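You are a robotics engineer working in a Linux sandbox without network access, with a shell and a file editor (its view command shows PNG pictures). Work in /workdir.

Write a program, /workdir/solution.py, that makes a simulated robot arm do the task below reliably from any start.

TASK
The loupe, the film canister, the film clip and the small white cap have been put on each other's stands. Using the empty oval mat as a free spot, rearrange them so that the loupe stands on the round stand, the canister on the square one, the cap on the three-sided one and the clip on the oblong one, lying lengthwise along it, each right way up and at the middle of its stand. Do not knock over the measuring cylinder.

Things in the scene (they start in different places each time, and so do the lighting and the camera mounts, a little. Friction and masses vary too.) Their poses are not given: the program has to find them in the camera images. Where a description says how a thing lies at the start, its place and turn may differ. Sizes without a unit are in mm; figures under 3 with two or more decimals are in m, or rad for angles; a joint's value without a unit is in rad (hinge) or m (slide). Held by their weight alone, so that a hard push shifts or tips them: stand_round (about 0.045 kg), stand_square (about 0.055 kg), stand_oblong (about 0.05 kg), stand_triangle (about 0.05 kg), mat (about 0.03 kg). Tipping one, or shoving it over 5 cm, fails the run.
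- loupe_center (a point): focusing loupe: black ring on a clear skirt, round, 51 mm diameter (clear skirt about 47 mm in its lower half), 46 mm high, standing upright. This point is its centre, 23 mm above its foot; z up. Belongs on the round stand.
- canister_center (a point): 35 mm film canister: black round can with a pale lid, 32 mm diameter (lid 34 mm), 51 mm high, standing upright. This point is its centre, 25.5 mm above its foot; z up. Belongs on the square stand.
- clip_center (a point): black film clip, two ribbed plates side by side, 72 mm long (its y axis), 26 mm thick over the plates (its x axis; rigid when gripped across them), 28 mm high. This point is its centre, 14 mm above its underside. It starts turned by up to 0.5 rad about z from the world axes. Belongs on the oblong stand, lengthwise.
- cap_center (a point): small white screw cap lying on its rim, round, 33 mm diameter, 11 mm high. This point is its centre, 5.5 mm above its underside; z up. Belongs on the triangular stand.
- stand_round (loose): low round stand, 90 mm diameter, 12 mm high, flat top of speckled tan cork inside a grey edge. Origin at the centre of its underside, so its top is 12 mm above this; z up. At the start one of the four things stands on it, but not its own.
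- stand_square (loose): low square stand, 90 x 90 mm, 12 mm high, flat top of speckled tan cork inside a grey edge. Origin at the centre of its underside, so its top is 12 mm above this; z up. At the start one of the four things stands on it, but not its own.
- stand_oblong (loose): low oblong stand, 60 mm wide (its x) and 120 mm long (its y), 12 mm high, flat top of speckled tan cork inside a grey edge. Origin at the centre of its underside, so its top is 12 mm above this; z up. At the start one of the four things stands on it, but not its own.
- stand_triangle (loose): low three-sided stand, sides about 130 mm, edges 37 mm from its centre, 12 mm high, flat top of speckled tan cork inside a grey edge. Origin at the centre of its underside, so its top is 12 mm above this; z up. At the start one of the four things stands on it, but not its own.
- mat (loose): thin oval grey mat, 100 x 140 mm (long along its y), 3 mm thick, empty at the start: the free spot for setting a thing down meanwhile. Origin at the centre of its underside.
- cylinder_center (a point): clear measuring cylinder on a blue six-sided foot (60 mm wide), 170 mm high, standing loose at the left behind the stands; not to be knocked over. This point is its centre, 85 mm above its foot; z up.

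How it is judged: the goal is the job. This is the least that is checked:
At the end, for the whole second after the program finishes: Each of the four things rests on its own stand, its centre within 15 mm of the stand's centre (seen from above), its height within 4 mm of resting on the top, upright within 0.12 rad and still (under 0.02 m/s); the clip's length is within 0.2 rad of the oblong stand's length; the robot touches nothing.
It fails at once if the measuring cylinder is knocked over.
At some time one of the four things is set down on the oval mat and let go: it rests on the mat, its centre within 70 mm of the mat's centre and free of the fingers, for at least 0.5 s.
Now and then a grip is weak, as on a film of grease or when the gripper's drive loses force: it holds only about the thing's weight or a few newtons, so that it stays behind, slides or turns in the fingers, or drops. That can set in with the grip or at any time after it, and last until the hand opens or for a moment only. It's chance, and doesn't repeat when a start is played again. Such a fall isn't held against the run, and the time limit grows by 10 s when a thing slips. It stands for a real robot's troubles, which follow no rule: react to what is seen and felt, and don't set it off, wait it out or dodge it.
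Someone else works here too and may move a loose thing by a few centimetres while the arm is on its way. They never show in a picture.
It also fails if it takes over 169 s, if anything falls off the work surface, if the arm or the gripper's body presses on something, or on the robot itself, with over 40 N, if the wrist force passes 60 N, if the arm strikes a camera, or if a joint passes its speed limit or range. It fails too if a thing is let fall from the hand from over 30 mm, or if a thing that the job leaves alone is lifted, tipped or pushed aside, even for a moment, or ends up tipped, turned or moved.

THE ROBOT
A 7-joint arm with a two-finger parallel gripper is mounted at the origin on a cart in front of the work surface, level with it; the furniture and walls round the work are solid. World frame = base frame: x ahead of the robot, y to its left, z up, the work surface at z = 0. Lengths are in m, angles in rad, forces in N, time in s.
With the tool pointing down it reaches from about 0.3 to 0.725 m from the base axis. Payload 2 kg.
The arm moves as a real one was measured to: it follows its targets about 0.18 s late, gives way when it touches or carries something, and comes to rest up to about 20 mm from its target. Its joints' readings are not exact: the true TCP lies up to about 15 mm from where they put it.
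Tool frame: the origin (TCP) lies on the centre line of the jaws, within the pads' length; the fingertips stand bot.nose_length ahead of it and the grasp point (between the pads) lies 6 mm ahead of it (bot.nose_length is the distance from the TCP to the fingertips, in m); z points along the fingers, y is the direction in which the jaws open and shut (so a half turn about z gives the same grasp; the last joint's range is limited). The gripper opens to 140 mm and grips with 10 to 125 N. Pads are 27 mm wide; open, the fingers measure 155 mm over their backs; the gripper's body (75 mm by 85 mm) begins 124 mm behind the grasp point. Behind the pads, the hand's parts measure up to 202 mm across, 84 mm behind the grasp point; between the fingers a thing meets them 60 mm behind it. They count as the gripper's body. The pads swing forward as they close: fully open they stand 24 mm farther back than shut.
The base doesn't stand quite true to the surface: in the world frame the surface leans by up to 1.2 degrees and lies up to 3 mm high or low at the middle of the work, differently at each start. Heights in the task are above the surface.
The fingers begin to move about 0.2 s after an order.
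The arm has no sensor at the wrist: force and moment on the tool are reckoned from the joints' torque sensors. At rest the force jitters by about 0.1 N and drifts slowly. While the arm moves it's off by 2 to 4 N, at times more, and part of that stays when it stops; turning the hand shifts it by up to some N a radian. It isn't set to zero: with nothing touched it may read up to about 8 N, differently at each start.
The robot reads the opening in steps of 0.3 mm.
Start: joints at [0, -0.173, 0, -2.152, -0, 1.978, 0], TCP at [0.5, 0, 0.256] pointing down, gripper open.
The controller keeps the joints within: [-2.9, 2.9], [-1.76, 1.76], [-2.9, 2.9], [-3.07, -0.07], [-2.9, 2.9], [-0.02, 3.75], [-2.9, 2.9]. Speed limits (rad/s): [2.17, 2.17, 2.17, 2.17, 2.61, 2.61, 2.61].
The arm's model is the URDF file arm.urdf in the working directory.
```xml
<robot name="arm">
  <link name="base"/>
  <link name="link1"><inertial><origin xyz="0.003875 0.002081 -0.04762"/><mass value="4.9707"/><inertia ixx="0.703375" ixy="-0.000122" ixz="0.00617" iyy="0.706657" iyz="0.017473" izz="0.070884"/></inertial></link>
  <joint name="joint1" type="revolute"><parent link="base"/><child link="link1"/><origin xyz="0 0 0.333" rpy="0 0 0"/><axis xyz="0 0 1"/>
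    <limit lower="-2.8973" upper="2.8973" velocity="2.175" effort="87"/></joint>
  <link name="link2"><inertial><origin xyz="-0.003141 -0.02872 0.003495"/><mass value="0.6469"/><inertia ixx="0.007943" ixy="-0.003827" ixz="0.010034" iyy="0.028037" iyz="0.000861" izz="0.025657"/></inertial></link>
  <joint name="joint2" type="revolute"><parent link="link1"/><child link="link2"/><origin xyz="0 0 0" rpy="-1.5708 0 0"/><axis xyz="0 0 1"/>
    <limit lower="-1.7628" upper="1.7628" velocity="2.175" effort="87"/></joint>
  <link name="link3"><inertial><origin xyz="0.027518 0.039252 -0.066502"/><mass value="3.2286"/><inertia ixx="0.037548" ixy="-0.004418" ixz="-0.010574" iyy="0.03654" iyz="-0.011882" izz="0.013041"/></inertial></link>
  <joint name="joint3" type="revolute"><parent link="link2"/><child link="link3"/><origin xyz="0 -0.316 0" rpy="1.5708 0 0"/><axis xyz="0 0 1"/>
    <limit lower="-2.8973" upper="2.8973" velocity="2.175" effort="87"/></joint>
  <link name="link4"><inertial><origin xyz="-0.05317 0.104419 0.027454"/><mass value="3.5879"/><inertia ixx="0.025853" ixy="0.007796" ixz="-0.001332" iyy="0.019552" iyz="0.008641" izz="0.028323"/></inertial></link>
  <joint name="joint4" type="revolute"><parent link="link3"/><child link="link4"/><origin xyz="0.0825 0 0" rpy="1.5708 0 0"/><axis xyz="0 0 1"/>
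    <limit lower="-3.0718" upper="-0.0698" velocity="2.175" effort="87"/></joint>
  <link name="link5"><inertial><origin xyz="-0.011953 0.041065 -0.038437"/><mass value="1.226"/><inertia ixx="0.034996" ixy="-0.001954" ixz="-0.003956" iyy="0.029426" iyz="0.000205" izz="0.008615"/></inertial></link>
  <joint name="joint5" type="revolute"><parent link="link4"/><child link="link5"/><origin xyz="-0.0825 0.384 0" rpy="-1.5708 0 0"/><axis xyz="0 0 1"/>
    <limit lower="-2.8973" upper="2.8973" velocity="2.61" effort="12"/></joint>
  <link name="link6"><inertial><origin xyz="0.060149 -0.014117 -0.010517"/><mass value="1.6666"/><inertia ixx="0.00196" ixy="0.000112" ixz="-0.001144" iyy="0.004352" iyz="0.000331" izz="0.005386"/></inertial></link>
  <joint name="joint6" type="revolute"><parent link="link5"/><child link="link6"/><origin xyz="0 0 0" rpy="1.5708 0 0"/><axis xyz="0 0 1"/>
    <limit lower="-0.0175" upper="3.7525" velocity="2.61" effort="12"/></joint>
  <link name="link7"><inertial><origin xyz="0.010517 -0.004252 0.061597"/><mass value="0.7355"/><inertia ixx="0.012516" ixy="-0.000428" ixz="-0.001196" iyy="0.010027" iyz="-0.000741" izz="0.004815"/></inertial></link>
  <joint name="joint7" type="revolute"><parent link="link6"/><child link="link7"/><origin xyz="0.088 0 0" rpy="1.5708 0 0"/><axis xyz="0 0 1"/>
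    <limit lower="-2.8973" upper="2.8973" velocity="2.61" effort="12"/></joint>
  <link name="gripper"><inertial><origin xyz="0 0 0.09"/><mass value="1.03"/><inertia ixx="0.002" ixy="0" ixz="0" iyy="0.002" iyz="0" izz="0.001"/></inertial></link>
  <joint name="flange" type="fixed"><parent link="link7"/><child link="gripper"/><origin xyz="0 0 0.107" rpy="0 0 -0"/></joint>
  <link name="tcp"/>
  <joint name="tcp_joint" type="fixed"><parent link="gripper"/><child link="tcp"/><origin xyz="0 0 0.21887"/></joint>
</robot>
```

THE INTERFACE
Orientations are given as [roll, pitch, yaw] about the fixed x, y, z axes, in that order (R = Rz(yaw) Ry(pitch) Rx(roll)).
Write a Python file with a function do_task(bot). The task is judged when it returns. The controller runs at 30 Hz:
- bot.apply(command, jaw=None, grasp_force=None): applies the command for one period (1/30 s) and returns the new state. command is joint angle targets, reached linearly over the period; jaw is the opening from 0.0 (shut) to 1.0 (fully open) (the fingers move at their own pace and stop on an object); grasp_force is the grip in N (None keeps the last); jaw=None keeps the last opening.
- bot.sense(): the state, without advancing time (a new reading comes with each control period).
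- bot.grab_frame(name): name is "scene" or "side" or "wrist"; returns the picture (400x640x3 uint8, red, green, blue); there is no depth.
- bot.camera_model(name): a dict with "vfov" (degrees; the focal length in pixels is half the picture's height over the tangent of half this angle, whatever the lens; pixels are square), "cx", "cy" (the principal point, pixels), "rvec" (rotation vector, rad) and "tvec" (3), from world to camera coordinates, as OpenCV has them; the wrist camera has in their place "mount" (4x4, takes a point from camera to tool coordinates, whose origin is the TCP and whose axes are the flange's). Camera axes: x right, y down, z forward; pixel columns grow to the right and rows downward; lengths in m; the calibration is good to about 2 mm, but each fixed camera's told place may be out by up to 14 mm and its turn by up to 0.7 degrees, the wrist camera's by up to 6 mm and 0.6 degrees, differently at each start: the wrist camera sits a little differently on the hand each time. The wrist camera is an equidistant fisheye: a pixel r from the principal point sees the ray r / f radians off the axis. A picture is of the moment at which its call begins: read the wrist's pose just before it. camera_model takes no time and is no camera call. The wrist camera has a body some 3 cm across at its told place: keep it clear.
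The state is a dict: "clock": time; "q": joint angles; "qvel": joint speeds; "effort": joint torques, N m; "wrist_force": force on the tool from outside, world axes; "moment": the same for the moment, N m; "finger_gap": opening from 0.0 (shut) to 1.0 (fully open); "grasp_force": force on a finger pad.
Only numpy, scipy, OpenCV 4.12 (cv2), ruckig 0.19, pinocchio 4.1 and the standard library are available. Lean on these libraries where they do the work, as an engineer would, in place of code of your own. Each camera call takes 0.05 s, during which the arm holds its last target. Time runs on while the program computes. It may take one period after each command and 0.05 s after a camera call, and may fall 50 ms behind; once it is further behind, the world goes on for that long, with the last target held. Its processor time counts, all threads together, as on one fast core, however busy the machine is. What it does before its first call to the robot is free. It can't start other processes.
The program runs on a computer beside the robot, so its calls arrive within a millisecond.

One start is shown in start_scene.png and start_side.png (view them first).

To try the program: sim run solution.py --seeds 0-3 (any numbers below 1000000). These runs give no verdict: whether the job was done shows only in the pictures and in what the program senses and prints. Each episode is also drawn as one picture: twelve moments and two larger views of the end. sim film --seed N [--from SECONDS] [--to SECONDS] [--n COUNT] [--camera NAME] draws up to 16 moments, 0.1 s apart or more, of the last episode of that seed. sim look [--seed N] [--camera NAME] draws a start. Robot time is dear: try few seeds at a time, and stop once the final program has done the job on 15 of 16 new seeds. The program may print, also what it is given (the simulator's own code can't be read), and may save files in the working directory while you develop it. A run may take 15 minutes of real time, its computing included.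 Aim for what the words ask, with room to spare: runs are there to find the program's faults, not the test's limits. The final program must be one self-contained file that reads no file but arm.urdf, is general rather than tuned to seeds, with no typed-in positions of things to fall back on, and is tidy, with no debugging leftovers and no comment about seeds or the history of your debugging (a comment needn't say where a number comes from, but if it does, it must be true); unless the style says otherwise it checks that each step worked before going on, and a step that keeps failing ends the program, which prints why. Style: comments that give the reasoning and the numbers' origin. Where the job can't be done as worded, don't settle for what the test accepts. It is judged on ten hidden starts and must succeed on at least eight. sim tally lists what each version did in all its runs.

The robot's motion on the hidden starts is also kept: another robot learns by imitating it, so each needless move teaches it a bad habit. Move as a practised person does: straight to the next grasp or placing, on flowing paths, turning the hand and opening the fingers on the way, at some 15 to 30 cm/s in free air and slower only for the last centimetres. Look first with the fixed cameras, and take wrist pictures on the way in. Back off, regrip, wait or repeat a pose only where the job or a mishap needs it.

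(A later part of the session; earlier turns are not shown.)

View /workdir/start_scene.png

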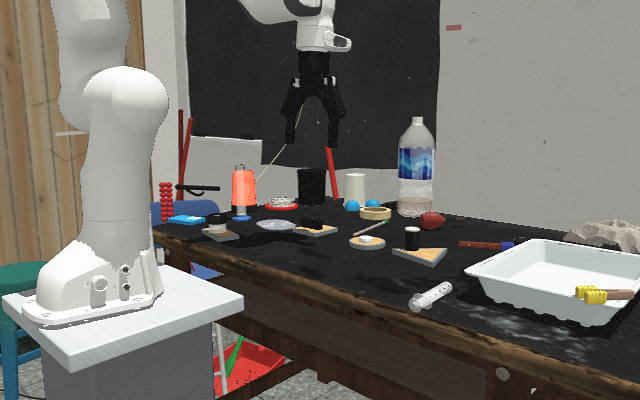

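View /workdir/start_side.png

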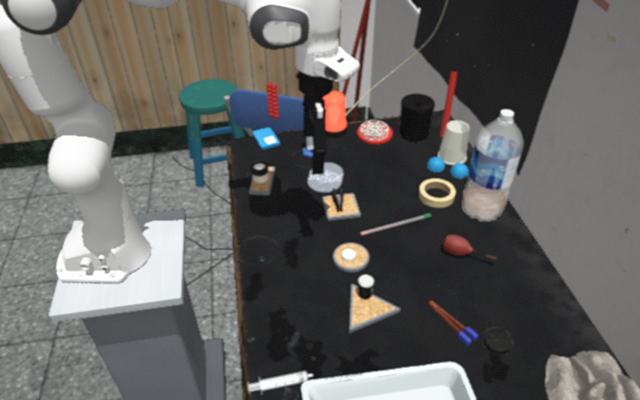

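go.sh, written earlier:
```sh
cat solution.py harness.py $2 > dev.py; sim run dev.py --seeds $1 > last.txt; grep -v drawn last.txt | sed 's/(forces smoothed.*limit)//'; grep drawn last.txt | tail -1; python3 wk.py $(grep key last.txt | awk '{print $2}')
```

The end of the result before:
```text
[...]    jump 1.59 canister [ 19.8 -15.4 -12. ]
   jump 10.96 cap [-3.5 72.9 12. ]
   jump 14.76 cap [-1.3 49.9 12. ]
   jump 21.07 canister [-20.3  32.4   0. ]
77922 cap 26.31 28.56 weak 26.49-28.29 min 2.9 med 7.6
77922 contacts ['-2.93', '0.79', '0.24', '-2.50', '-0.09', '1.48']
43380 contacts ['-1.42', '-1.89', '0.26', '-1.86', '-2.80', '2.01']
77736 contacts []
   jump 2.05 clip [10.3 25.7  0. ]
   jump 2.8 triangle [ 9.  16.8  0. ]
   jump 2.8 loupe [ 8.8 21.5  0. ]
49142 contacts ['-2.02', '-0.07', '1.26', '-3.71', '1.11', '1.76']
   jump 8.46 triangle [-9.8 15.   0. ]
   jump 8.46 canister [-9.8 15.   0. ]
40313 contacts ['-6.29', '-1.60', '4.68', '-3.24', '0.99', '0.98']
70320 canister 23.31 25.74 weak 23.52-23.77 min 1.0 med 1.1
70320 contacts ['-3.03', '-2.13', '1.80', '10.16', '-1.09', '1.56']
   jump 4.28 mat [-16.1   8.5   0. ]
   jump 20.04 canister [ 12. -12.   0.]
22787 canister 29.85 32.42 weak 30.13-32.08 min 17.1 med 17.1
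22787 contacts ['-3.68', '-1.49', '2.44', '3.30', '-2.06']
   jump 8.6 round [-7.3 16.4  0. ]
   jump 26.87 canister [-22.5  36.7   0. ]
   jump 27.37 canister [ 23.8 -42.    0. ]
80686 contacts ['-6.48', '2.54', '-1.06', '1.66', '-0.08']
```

```bash
cd /workdir; python3 an.py 77736 e | grep -E "clip|square|round" | cut -c1-90 | head -40; python3 an.py 98783 s | sed -n 1,26p | cut -c1-100; python3 an.py 98783 t 8.7 9.9 2; python3 an.py 98783 e 19.5 22 | grep canis;  python3 an.py 22787 e 26 27.5 | grep canis; for k in 21819 70320; do python3 an.py $k e | grep side; done
cat > mp.py <<'E'
from an import *
o=[]
for a in sys.argv[1:]:
    k,ts=a.split(':');L=load(k)
    for t in ts.split(','):
        f=min(L['f'],key=lambda f:abs(f['t']-float(t)));im=show(f,2);raw=cv2.resize(f['im'][60:360,130:530],None,fx=2,fy=2,interpolation=cv2.INTER_CUBIC)
        c=np.vstack([im[130:490,200:600],raw[130:490,200:600]]);cv2.putText(c,k+' %.2f'%f['t'],(5,20),0,.6,(255,255,0),2);o.append(c)
o+=[o[0]*0]*(-len(o)%4);cv2.imwrite('pics/w.png',np.vstack([np.hstack(o[i:i+4]) for i in range(0,len(o),4)])[...,::-1])
E
python3 mp.py 77736:2.05,3.05 98783:9.35,10.1,20.8,21.07 22787:26.87 70320:24.8
```

View /workdir/pics/w.png

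```text
0.72   sup round False [510.   17.9   0.    0. ] [0. 0. 0. 0. 0. 0. 0. 0. 0. 0. 0. 0.]
0.72   sup square True [521.4  19.7  27.6  -0.6] [-0.  -3.9 -0.3  6.8  0.5  0.4 -0.1  0.7 
0.80   sup square True [523.3  26.7  26.9  -1.2] [ 0.  -3.  -4.6  5.  18.8  6.1 -0.6  0.3 
0.80   loc clip 0.01 False [572.3  66.4   0. ] 21.85 q 0.13 s 1.00 84.20
0.80   loc clip 0.06 False [621.7 123.7   0. ] -87.13 q 0.17 s 1.00 151.41
0.80   loc clip 0.01 False [629.2 131.2   0. ] -86.84 q 0.36 s 0.97 407.83
0.80   sup round False [510.   17.9   0.    0. ] [ 0.  -3.  -4.6  5.  18.8  6.1 -0.6  0.3 
1.05   loc clip 0.01 False [641.2 134.7   0. ] -94.86 q 0.54 s 0.85 728.25
1.05   sup square True [522.2  26.7  26.8  -1.2] [-0.  -3.1 -4.9  5.4 18.7  4.2 -1.4  0.4 
1.30   loc clip 0.01 False [630.1 133.3   0. ] -91.39 q 0.05 s 0.06 3.53
1.55   loc clip 0.01 False [645.  146.7   0. ] -102.88 q 0.10 s 0.08 13.93
1.80   loc clip 0.01 False [653.2 146.7   0. ] -102.88 q 0.16 s 0.19 47.63
2.05   loc clip 0.01 False [640.4 141.9   0. ] -102.88 q 0.25 s 0.85 257.77
2.05   loc clip 0.06 False [652.9 161.1   0. ] 19.24 q 0.66 s 0.68 877.66
2.05   loc clip 0.01 False [651.5 160.4   0. ] 20.75 q 0.65 s 0.79 939.38
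2.05   sup round False [510.   17.9   0.    0. ] [ -0.   -4.4  -8.1   5.   22.3  -1.5 -10.
2.30   loc clip 0.01 False [652.9 150.7   0. ] 22.55 q 0.65 s 0.85 965.04
2.30   sup square True [517.1  26.8  27.2  -1.9] [  0.   -1.1  -5.6  10.2  27.9  -4.8 -12.
2.55   loc clip 0.01 False [650.3 162.7   0. ] 20.17 q 0.66 s 0.97 1067.16
2.80   loc clip 0.01 False [648.5 171.3   0. ] 20.11 q 0.64 s 0.99 1070.08
3.05   loc clip 0.01 False [648.1 167.    0. ] 19.78 q 0.15 s 0.98 109.24
3.05   loc clip 0.06 False [635.6 213.5   0. ] 17.18 q 0.17 s 1.00 126.19
3.05   loc clip 0.01 False [637.1 211.2   0. ] 19.54 q 0.15 s 1.00 104.32
3.30   loc clip 0.01 False [648.1 169.9   0. ] 19.81 q 0.14 s 0.98 103.21
3.30   loc clip 0.06 False [648.1 168.9   0. ] 19.18 q 0.21 s 0.96 167.05
3.30   loc clip 0.01 False [647.8 171.4   0. ] 19.60 q 0.14 s 0.99 105.94
3.30 !! the clip is not where it was
3.30 >pick clip False
3.38   loc clip 0.01 False [648.2 170.4   0. ] 19.51 q 0.13 s 0.97 96.79
3.38   loc clip 0.06 False [635.4 218.1   0. ] 16.99 q 0.15 s 1.00 123.63
3.38   loc clip 0.01 False [637.1 215.1   0. ] 19.22 q 0.16 s 1.00 110.16
3.38   sup round False [510.   17.9   0.    0. ] [  0.2  -1.9  -1.6   9.8  20.4  -5.3 -12.
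3.63   loc clip 0.01 False [651.1 162.    0. ] 20.04 q 0.14 s 0.91 108.22
3.63   loc clip 0.06 False [635.7 218.3   0. ] 17.80 q 0.16 s 1.00 129.65
3.63   loc clip 0.01 False [637.5 215.1   0. ] 19.87 q 0.15 s 1.00 103.80
3.63   sup square True [517.2  28.3  27.7  -2.9] [  0.2  -0.9  -0.3  11.4  23.   -9.7 -13.
3.88   loc clip 0.01 False [645.1 181.6   0. ] 19.52 q 0.11 s 1.00 86.65
3.88   loc clip 0.06 False [635.8 214.4   0. ] 16.54 q 0.11 s 1.00 77.07
3.88   loc clip 0.01 False [637.2 213.1   0. ] 18.92 q 0.12 s 1.00 86.84
4.13   loc clip 0.01 False [650.9 159.3   0. ] 19.69 q 0.11 s 1.00 85.17
3.21 >travel 1.44 [707.1  55.6  26.3   0.    0. ] err [-0.9  0.4  1.2] push -0.10
3.64 >pick loupe True [ 0.5  0.  -8.8] 48.35 29.94
6.17 >travel -4.89 [460.5 188.4  12.3   0.   -0. ] err [ 0.5 -0.1  0.1] push 4.41
6.44 >place mat
8.81 >travel 1.58 [490.3   0.5  14.7   0.    0. ] err [0.1 0.4 1.4] push -0.28
9.24 >pick cap True [-1.1 -0.  -2.1] 29.89 29.28
10.38 >travel None [492.9 -73.1  68.7   0.    0. ] err [-0.1  1.1  0.5] push -0.25
10.38 !! the cap slipped from the fingers
10.38 >place triangle
12.74 >travel 1.44 [488.8   0.7  14.8   0.    0. ] err [-0.3  0.3  1.2] push -1.24
13.18 >pick cap True [-0.4 -0.  -2.5] 29.89 29.49
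14.18 >travel None [490.9 -49.9  68.8   0.    0. ] err [-0.6  1.4  0.9] push -0.45
14.18 !! the cap slipped from the fingers
14.18 >place triangle
16.49 >travel 1.64 [489.    1.2  14.9   0.    0. ] err [-0.3  0.1  1.2] push -0.24
16.93 >pick cap True [-0.8 -0.  -2.2] 29.89 29.29
19.73 >travel 2.79 [ 501.5 -318.5   18.2    0.     0. ] err [-0.1 -0.5 -0. ] push 6.35
19.99 >place triangle
21.36 >travel 49.56 [ 562.4 -351.4   65.1    0.     0. ] err [ 4.3 -1.6  0.7] push 10.19
21.36 !! the fingers met something above the canister
21.36 >pick canister False
23.71 >travel 1.38 [ 541.3 -322.6   28.2    0.     0. ] err [-0.4 -0.2  1.2] push -0.34
24.11 >pick canister True [ 0.  -0.  -9.5] 32.52 29.35
26.82 >travel -4.49 [488.4  13.   23.5   0.    0. ] err [ 1.1 -0.7  0.1] push 3.61
27.09 >place square
29.96 >travel 1.27 [ 651.9 -252.8   19.2  -81.2    0. ] err [-1.2  0.4  1.1] push 0.73
8.71 [490.3   0.5  16.3   0. ] [0.  0.5 2.5] F1.3 j63 g63.0 0.0
8.78 [490.3   0.5  15.    0. ] [0.1 0.4 1.8] F1.1 j63 g63.0 0.0
8.84 [490.3   0.5  14.7   0. ] [0.  0.3 0.8] F1.0 j0 g63.0 0.0
8.91 [490.3   0.5  14.7   0. ] [-0.1  0.3  0.1] F1.2 j0 g63.0 0.0
8.97 [490.3   0.5  14.7   0. ] [-0.2  0.3 -0.2] F1.1 j0 g63.0 0.0
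9.04 [490.3   0.5  14.7   0. ] [-0.3  0.3 -0.3] F1.0 j0 g57.1 0.0
9.11 [490.3   0.5  14.7   0. ] [-0.2  0.2 -0.3] F11.9 j0 g40.7 6.6
9.18 [490.3   0.5  14.7   0. ] [ 1.2 -1.   0.8] F2.0 j0 g29.9 29.3
9.24 [490.3   0.5  14.7   0. ] [ 1.1 -1.3  0.7] F0.3 j0 g29.9 29.3
9.36 [490.3   0.5  15.4   0. ] [ 0.1 -2.1 -0.6] F2.6 j0 g29.9 30.0
9.43 [490.3   0.5  17.3   0. ] [ 0.1 -1.9 -2.5] F0.3 j0 g31.4 9.7
9.49 [490.3   0.5  21.2   0. ] [-0.8 -1.3 -5.5] F-0.9 j0 g32.2 1.0
9.61 [490.4  -0.9  32.5   0. ] [-2.3  1.  -9.1] F0.0 j0 g31.9 0.1
9.68 [490.5  -3.7  40.5   0. ] [-1.6  3.1 -9.1] F0.5 j0 g22.0 0.0
9.74 [490.6  -8.9  48.5   0. ] [-1.   5.9 -8.4] F0.2 j0 g0.9 0.0
9.81 [490.9 -16.4  55.9   0. ] [-0.4  8.4 -7.1] F0.5 j0 g0.0 0.0
9.88 [491.2 -25.5  62.    0. ] [-0.2  9.6 -5.3] F0.9 j0 g0.0 0.0
20.07   loc canister 0.01 False [ 577.9 -347.4    0. ] 0.00 q 0.00 s 0.00 0.00
20.32   loc canister 0.01 False [ 555.4 -344.4    0. ] 0.00 q 0.40 s 0.03 26.85
20.57   loc canister 0.01 False [ 555.4 -347.1    0. ] 0.00 q 0.46 s 0.04 35.30
20.82   loc canister 0.01 False [ 555.4 -344.4    0. ] 0.00 q 0.14 s 0.60 149.38
21.07   loc canister 0.01 False [ 555.4 -344.4    0. ] 0.00 q -0.36 s 1.00 -593.03
21.07   loc canister 0.06 False [ 541.6 -323.4   12. ] 0.00 q 0.84 s 0.95 1320.02
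21.07   loc canister 0.01 False [ 543.3 -325.8   12. ] 0.00 q 0.91 s 0.96 1416.48
21.11   loc canister 0.01 False [ 547.  -324.1    0. ] 0.00 q 0.91 s 0.96 1406.46
21.32   loc canister 0.01 False [ 545.1 -323.4    0. ] 0.00 q 0.91 s 0.94 1332.89
21.36 !! the fingers met something above the canister
21.36 >pick canister False
21.44   loc canister 0.01 False [ 543.6 -323.    12. ] 0.00 q 0.92 s 0.94 1351.82
21.48   loc canister 0.01 False [ 544.7 -322.7   12. ] 0.00 q 0.94 s 0.93 1345.92
21.69   loc canister 0.01 False [ 540.9 -322.    12. ] 0.00 q 0.88 s 0.94 1306.78
21.94   loc canister 0.01 False [ 541.2 -322.6   12. ] 0.00 q 0.88 s 1.00 1323.13
26.12   loc canister 0.01 False [490.6 229.6   3. ] -0.03 q 0.42 s 0.95 252.69
26.12   loc canister 0.06 False [491.  230.4   3. ] -0.03 q 0.45 s 0.94 242.90
26.12   loc canister 0.01 False [490.6 229.5   3. ] -0.03 q 0.43 s 0.95 254.07
26.37   loc canister 0.01 False [490.1 229.1   3. ] -0.03 q 0.61 s 1.00 145.15
26.62   loc canister 0.01 False [490.  228.5   3. ] -0.03 q 0.76 s 1.00 118.74
26.87   loc canister 0.01 False [490.7 227.9   3. ] -0.03 q 0.36 s 1.00 128.88
26.87   loc canister 0.06 False [466.  271.1   3. ] -0.03 q 0.42 s 1.00 100.75
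26.87   loc canister 0.01 False [467.5 265.3   3. ] -0.03 q 0.97 s 1.00 90.14
27.12   loc canister 0.01 False [466.7 270.2   3. ] -0.03 q 0.43 s 1.00 80.75
27.12   loc canister 0.06 False [451.9 222.9   3. ] -0.03 q 0.75 s 0.93 130.85
27.12   loc canister 0.01 False [453.6 226.2   3. ] -0.03 q -0.11 s 0.97 -47.65
27.37   loc canister 0.01 False [471.8 282.3   3. ] -0.03 q 0.30 s 1.00 80.73
27.37   loc canister 0.06 False [495.5 226.    3. ] -0.03 q 0.48 s 0.97 144.89
27.37   loc canister 0.01 False [490.5 228.1   3. ] -0.03 q 0.42 s 1.00 288.25
37.60   side round [ 10.5 -18.4   0. ] 0.00 q 0.45 s 1.00
37.60   side loupe [ 0.8 -1.3  0. ] 0.00 q 0.50 s 1.00
37.60   side square [ 10.  -15.4   0. ] -0.09 q 0.63 s 1.00
37.60   side canister [0.9 2.9 0. ] 0.00 q 0.64 s 1.00
37.60   side triangle [ 11.7 -10.8   0. ] 0.20 q 0.71 s 1.00
37.60   side cap [-0.4  1.2  0. ] 0.00 q 0.91 s 1.00
37.60   side oblong [ 10.3 -10.7   0. ] 0.15 q 0.62 s 1.00
37.60   side clip [0.4 1.1 0. ] 0.08 q 0.27 s 1.00
37.75   side round [ 10.5 -18.4   0. ] 0.00 q 0.44 s 1.00
37.75   side loupe [ 0.6 -1.5  0. ] 0.00 q 0.51 s 1.00
37.75   side square [ 10.  -15.3   0. ] -0.06 q 0.63 s 1.00
37.75   side canister [0.9 2.6 0. ] 0.00 q 0.65 s 1.00
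37.75   side triangle [ 11.7 -10.7   0. ] 0.23 q 0.71 s 1.00
37.75   side cap [-0.4  1.1  0. ] 0.00 q 0.91 s 1.00
38.24   side triangle [  9.8 -16.4   0. ] 0.96 q 0.68 s 1.00
38.24   side cap [ 0.4 -0.1  0. ] 0.00 q 0.86 s 1.00
38.24   side oblong [ 12.9 -13.9   0. ] 0.98 q 0.55 s 1.00
38.24   side clip [-0.5  6.7  0. ] -2.40 q 0.30 s 1.00
38.24   side round [  7.6 -26.2   0. ] 0.00 q 0.38 s 1.00
38.24   side loupe [-0.  -2.2  0. ] 0.00 q 0.57 s 1.00
38.24   side square [  7.6 -14.5   0. ] 0.90 q 0.53 s 1.00
38.24   side canister [-0.4  1.4  0. ] 0.00 q 0.68 s 1.00
40.02   side triangle [ 10.3 -16.1   0. ] 1.43 q 0.73 s 0.53
40.02   side cap [-0.7 -2.6  0. ] 0.00 q 0.65 s 0.17
40.02   side round [  7.3 -25.8   0. ] 0.00 q 0.38 s 1.00
40.02   side loupe [-0.3 -2.3  0. ] 0.00 q 0.57 s 1.00
40.02   side square [  8.6 -12.8   0. ] 1.96 q 0.53 s 0.70
40.02   side canister [1.8 1.  0. ] 0.00 q 0.55 s 0.77
```

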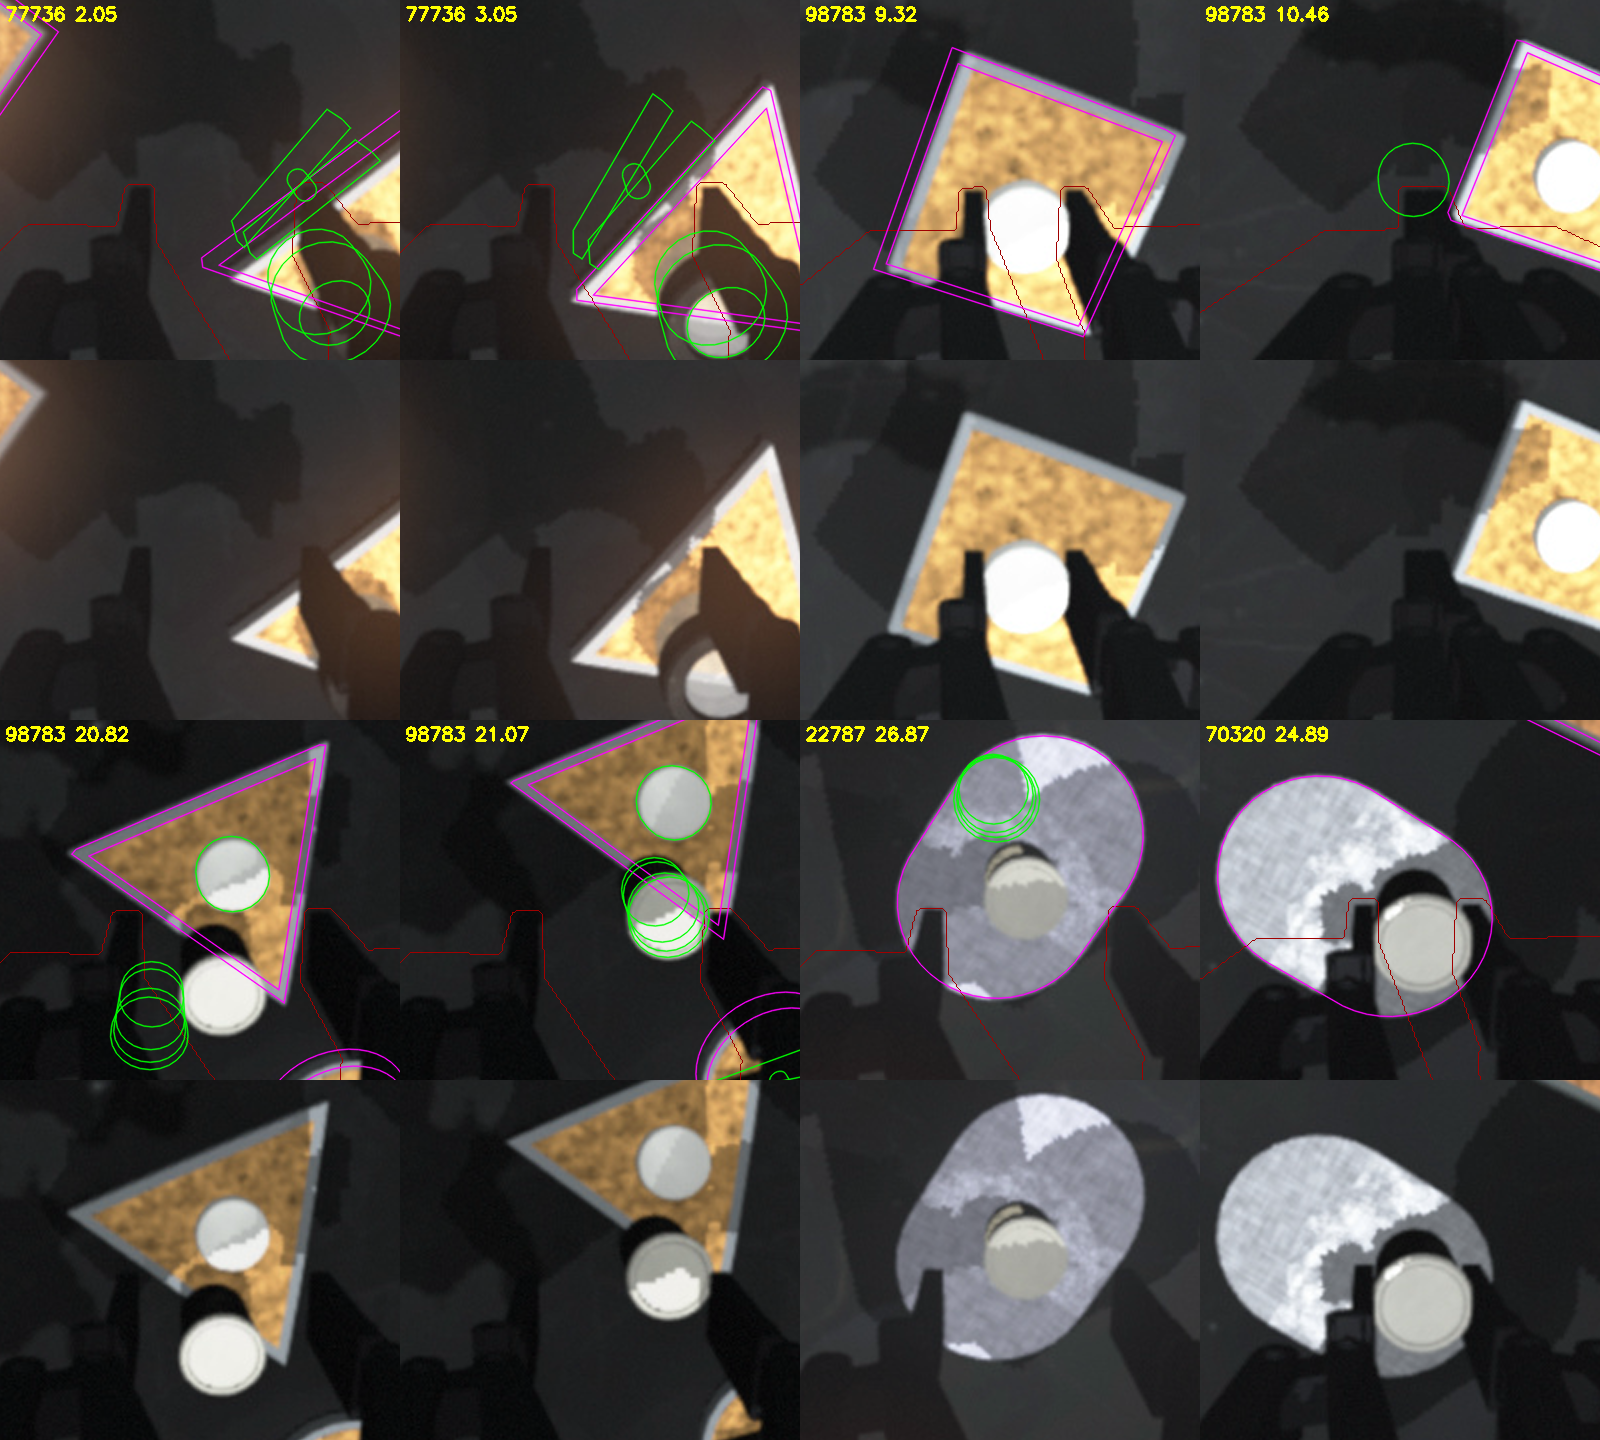

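```bash
cd /workdir; python3 an.py 70320 e 23.3 25.5 | grep " M "; python3 - <<'E'
from an import *
E=np.array([load(k)['f'][-1]['est'] for k in '40504 93839 87231 38096 21819 98783 77922 43380 49142 40313 70320 22787 80686'.split()]);print(E[:,15::4].mean(0)*10,E[:,:12].mean(0)*1e3,E[:,:12].std(0)*1e3)
from ed import *
with Ed() as e:
    e.span("    spots = [np.r_[patch.corner","\n\ndef assign",'''    spots = []
    for cell in cells:
        spot = np.r_[patch.corner + patch.step * cell[::-1], 0]
        # A thing across a stand splits its cork in two, which must count as one spot.
        alone = all(distance(spot, other) > size for other in spots)
        if alone and in_work_area(spot):
            spots.append(spot)
    return spots[:count]
''')
    e.span("def blobs(","    patch = Patch(view, np.array([0.22",'''def in_work_area(point):
    """On the table ahead of the base and in reach (0.3 to 0.725 m, plus a camera's error)."""
    return point[0] > 0.3 and abs(point[1]) < 0.44 and np.hypot(*point[:2]) < 0.77


def blobs(view, colour, size, count):
    """The clearest spots of a colour, of about this size, in the work area."""
''')
    e.span("    def support_under(","    def surface",'''    def support_under(self, point):
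        """The support of a thing centred on a point; None for the bare table. No thing fits
        on the table within 12 mm of a stand, so one seen there is on its edge."""
        best = max(self.supports(), key=lambda support: support.depth_inside(point))
        return best.name if best.depth_inside(point) > -0.012 else None

''')
    e.span('''        """The other things that take up''',"    def next_step",'''        """The other things on a support."""
        return [thing.name for thing in self.scene.things.values()
                if thing.name != name and self.scene.support_under(thing.foot) == target]

''')
    e.r("    seen: float     # share of the body in plain view\n","    seen: float     # share of the body in plain view\n    at_stake: float  # what a perfect likeness would score: little for pale on pale\n")
    e.r("in_view / float(ideal.sum()))","in_view / float(ideal.sum()), in_view)")
    e.span("        if found.seen < 0.6:","        self.things[name] = found.body",'''        if found.seen < 0.6 or found.at_stake < TELLING:
            return None
        if found.quality < SURE:
            rough = self.locate(view, thing, 0.06, all_turns(thing, 0.3), 0.003).body
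            other = self.locate(view, rough, 0.008, near_turns(thing, 0.07, 2))
            if other.seen > 0.6 and other.score > max(1.3 * found.score, TELLING / 2):
                found = other
        if found.quality < LIKELY[name]:
            return False
''')
    e.r("UNKNOWN_PLACE =","TELLING = 0.02 ** 2  # a picture with less area at stake cannot tell where a thing is\nUNKNOWN_PLACE =")
    e.r('''        self.side_shift = np.zeros(3)
''','''        # The swells, in pixels, start near where the filter settled in trial runs.
        self.estimate[known + 3::4] = [0.8 if name == "mat" else -0.55 for name in SUPPORTS]
        self.side_shift = np.zeros(3)
''')
    e.r('''            if ahead:
                scene.track_support(view, ahead)
            if name:
''','''            # A thing is judged against its support, whose place must therefore be right.
            placed = not ahead or scene.track_support(view, ahead)
            if name and (placed or distance(scene.things[name].foot, self.arm.pose) < 0.03):
''')
    e.r("wrong = (found.quality < LIKELY[name] or","wrong = (found.quality < 0.15 or")
    # load
    e.r("    pitch: float        # the hand's pitch at which it is upright\n","    pitch: float        # the hand's pitch at which it is upright\n    slid: float = 0.0   # how far it is seen to have slid down since\n")
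    e.span("    def follow_load","        view.block(load",'''    def follow_load(self, view):
        """See whether the load has slid down, which shifts it towards the camera's foot, and
        whether the tapered clip has turned. Black shows only against a support."""
        grip, load, scene = self.grip, self.load(view.q), self.scene
        backdrop = view.cast(load.centre[None], 0.01)[0]
        under = [support for support in scene.supports() if support.depth_inside(backdrop) > 0.01]
        if under and abs(grip.pitch) < 0.1:
            found = match(view, load, 0.015, near_turns(load, 0.07, 2), under)
            if found.quality > SURE and found.at_stake > TELLING:
                axes = self.arm.hand(view.q).rotation
                shift, ray = (found.body.foot - load.foot) @ axes, (load.centre - view.eye) @ axes
                grip.slid = max(0.0, -shift[0] * ray[2] / ray[0] - 0.004)  # 4 mm are noise
                grip.twist += (found.body.yaw - load.yaw) / 2  # half, to average over pictures
''')
    e.r('''        beyond = 0.012 if self.grip else 0.0
''','')
    e.r('''            height = pose[2] - wanted[2]
''','''            height = pose[2] - wanted[2]
            slow, beyond = (CREEP + self.grip.slid, 0.01) if self.grip else (CREEP, 0.0)
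''')
    e.r("goal[2] + CREEP if","goal[2] + slow if");e.r("height < CREEP + 0.008","height < slow + 0.008");e.r("height < CREEP  #","height < slow  #");e.r("(CREEP + beyond)","(slow + beyond)")
    e.r("overhang = path.start[2] - self.scene.surface(path.start) if self.grip else 0.0","overhang = self.grip.overhang if self.grip else 0.0")
    e.r("    slid: float","    overhang: float     # how far it reaches below the fingertips\n    slid: float")
    e.r("-arm.pose[4])","-arm.pose[4], arm.pose[2] - thing.foot[2])")
    e.span("        short = self.travel(aims, self.watch(target, None)","    def find(",'''        source, self.last_placed = arm.pose, name
        last_held = self.load()

        def lost():
            return arm.gap < grip.gap - 0.008

        def trouble():
            """Lost; or held so weakly, and still so near, that it had better go back."""
            nonlocal last_held
            last_held = self.load()
            weak = arm.state["grasp_force"] < WEAK_GRIP
            return lost() or weak and distance(arm.pose, source) < min(0.03, distance(arm.pose, first.foot))

        # Straight up at first: a thing that stays behind is then not dragged off its stand.
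        leave = max(last_held.top - 0.005, source[2] + 0.012)
        arrived = self.travel(aims, self.watch(target, None), leave, aims[0]()[2] + 0.012,
                              trouble) is not None
        if not arrived and not lost():
            print(f"the grip on the {name} is weak; setting it back to grip anew")
            self.travel([lambda: source], repeat(False), 0.0, source[2] + 0.012, lost)
            last_held = self.load()
        last_held.foot[2] = scene.surface(last_held.foot)
        scene.things[name] = last_held
        scene.touched(last_held.foot)
        self.unseen.add(name)
        if lost():
            print(f"the {name} slipped from the fingers")
            self.grip, arm.opening, self.misses[name] = None, grip.gap + JAW_ROOM, LOST
        else:
            self.misses[name] = LOST if not arrived and abs(grip.pitch) > 0.1 else 0
            self.let_go(grip.gap)

''')
    e.r("GRIP_FORCE = 30\n","GRIP_FORCE = 30\nWEAK_GRIP = 2.5    # in trials things slid at 1 N on the pads and were still carried at 3 N\nLOST = 2           # close pictures in a row that lack a thing\n")
    e.t=e.t.replace("self.misses[name] > 1","self.misses[name] >= LOST").replace("self.misses[name] = 2","self.misses[name] = LOST")
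E
cat > touch.py <<'E'
def run(self):
    for n in ('cap','mat','clip'):
        sc=self.scene; self.arm.opening=.06
        def aim():
            if n=='mat': return np.r_[sc.support('mat').foot+[0,0,-.012],0,0]
            t=sc.things[n]; return np.r_[t.foot+[0,0,-.015],(n=='clip')*wrap(t.yaw,np.pi)+(n=='clip')*np.pi/2,0]
        self.travel([aim],self.watch(*(('mat',None) if n=='mat' else (None,n))),.04,.05,lambda:False)
        print(n,'touch error %.1f'%(1e3*(self.arm.hand().translation[2]+setback(.06)-(.003 if n=='mat' else .012))))
    raise Failure('test')
Job.run=run
E
sh go.sh 9-12 touch.py | grep -E "touch|Trace|Error"
sed -i 's/^    print(k,.*//' probe.py; sim run probe.py --seeds 100-135 | tail -1
cat > t2.py <<'E'
from an import *
import glob,time
m=pin.buildModelFromUrdf('arm.urdf');O=[]
class B:
    nose_length=.025
    def __init__(s,d):s.d=d
    def sense(s):return s.d['s']
    def grab_frame(s,n):return s.d[n]
    def camera_model(s,n):return s.d[n+'_m']
for i,f in enumerate(sorted(glob.glob('data/start_*'))):
    b=B(pickle.load(open(f,'rb')));j=Job(b,m);s=j.scene;v=s.side_view();S=s.supports()
    E=s.mount@np.linalg.inv(j.arm.nose.inverse().homogeneous@b.d['wrist_m']['mount'])
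    print(i,E[:3,3]*1e3,*['%s:%s %.0f'%(n[:3],str(u:=s.support_under(t.foot))[:3],distance(t.foot,s.support(u).foot)*1e3 if u else -1) for n,t in s.things.items()],s.cylinder.foot[:2]*1e3,'%.0f'%(1e3*min(distance(x.foot,s.cylinder.foot) for x in S+list(s.things.values()))),'%.0f'%(1e3*min(distance(x.foot,y.foot) for x in S for y in S if x is not y)),'%.0f'%(1e3*max(np.linalg.norm(x.foot) for x in S)),s.side_shift[:2]*1e3)
    v.pose[:3,3]-=np.mean([match(v,x,.04,step=.003).body.foot-x.foot for x in S],0)
    O.append(show(dict(im=v.image,model=b.d['side_m'],pose=v.pose,q=None,open=v.open|255,t=i,bodies=[(x.name,x.foot,x.yaw) for x in S+[s.cylinder,*s.things.values()]]))[50:,90:320])
O+=[O[0]*0]*(-len(O)%8);cv2.imwrite('pics/w.png',np.vstack([np.hstack(O[i:i+8]) for i in range(0,len(O),8)])[...,::-1])
E
timeout 300 python3 t2.py
```

View /workdir/pics/w.png

```text
24.89   M canister [-8.1 -4.7  0. ] 0.00 q 0.69 s 0.82
25.14   M canister [-3.6 -3.   0. ] 0.00 q 0.74 s 0.81
[-5.1 -4.9 -5.7 -4.9  5.6] [ -1.   -6.3   2.6  -2.9  30.2 -14.    4.    1.9   6.5  -3.3  -2.9   1.2] [ 1.6  5.8  2.9  4.1  1.2  3.2  3.5  6.5 10.8  8.9  2.8  3.5]
    2.29 !! cap touch error 4.4
    4.79 !! mat touch error 2.4
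    7.97 !! clip touch error 5.1
    2.76 !! cap touch error 3.3
    5.44 !! mat touch error 1.6
    7.91 !! clip touch error 4.2
    3.08 !! cap touch error 5.1
    6.11 !! mat touch error 1.1
    8.72 !! clip touch error 2.4
    2.96 !! cap touch error 4.4
    5.74 !! mat touch error 1.9
    9.43 !! clip touch error 3.2
36 run
0 [-2.5 -0.7 -0.9] lou:tri 30 can:obl 22 cli:squ 8 cap:rou 17 [665.2 198.5] 136 181 687 [ 26.2 -20.7]
1 [-2.5  1.8  0.8] lou:obl 9 can:tri 31 cli:rou 33 cap:squ 6 [393.4 390. ] 103 191 708 [ 30.4 -46.1]
2 [-1.6 -1.  -2. ] lou:tri 33 can:obl 4 cli:rou 4 cap:squ 14 [655.6 279.5] 175 193 692 [ 11.3 -33.2]
3 [-2.7  0.2  2.8] lou:tri 28 can:obl 7 cli:squ 4 cap:rou 7 [543.7 349.3] 164 182 695 [ 21.3 -22.5]
4 [ 4.9  0.3 -0.7] lou:tri 34 can:obl 8 cli:squ 34 cap:rou 6 [638.  276.2] 130 182 695 [ 18.7 -25.8]
Traceback (most recent call last):
  File "/workdir/t2.py", line 11, in <module>
    b=B(pickle.load(open(f,'rb')));j=Job(b,m);s=j.scene;v=s.side_view();S=s.supports()
                                     ~~~^^^^^
  File "/workdir/solution.py", line 933, in __init__
    self.scene = Scene(bot, self.arm)
                 ~~~~~^^^^^^^^^^^^^^^
  File "/workdir/solution.py", line 647, in __init__
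    self.survey(side, self.wrist_view(image))
    ~~~~~~~~~~~^^^^^^^^^^^^^^^^^^^^^^^^^^^^^^
  File "/workdir/solution.py", line 662, in survey
    raise Failure(f"the pictures do not show the {name} stand or mat")
solution.Failure: the pictures do not show the triangle stand or mat
```

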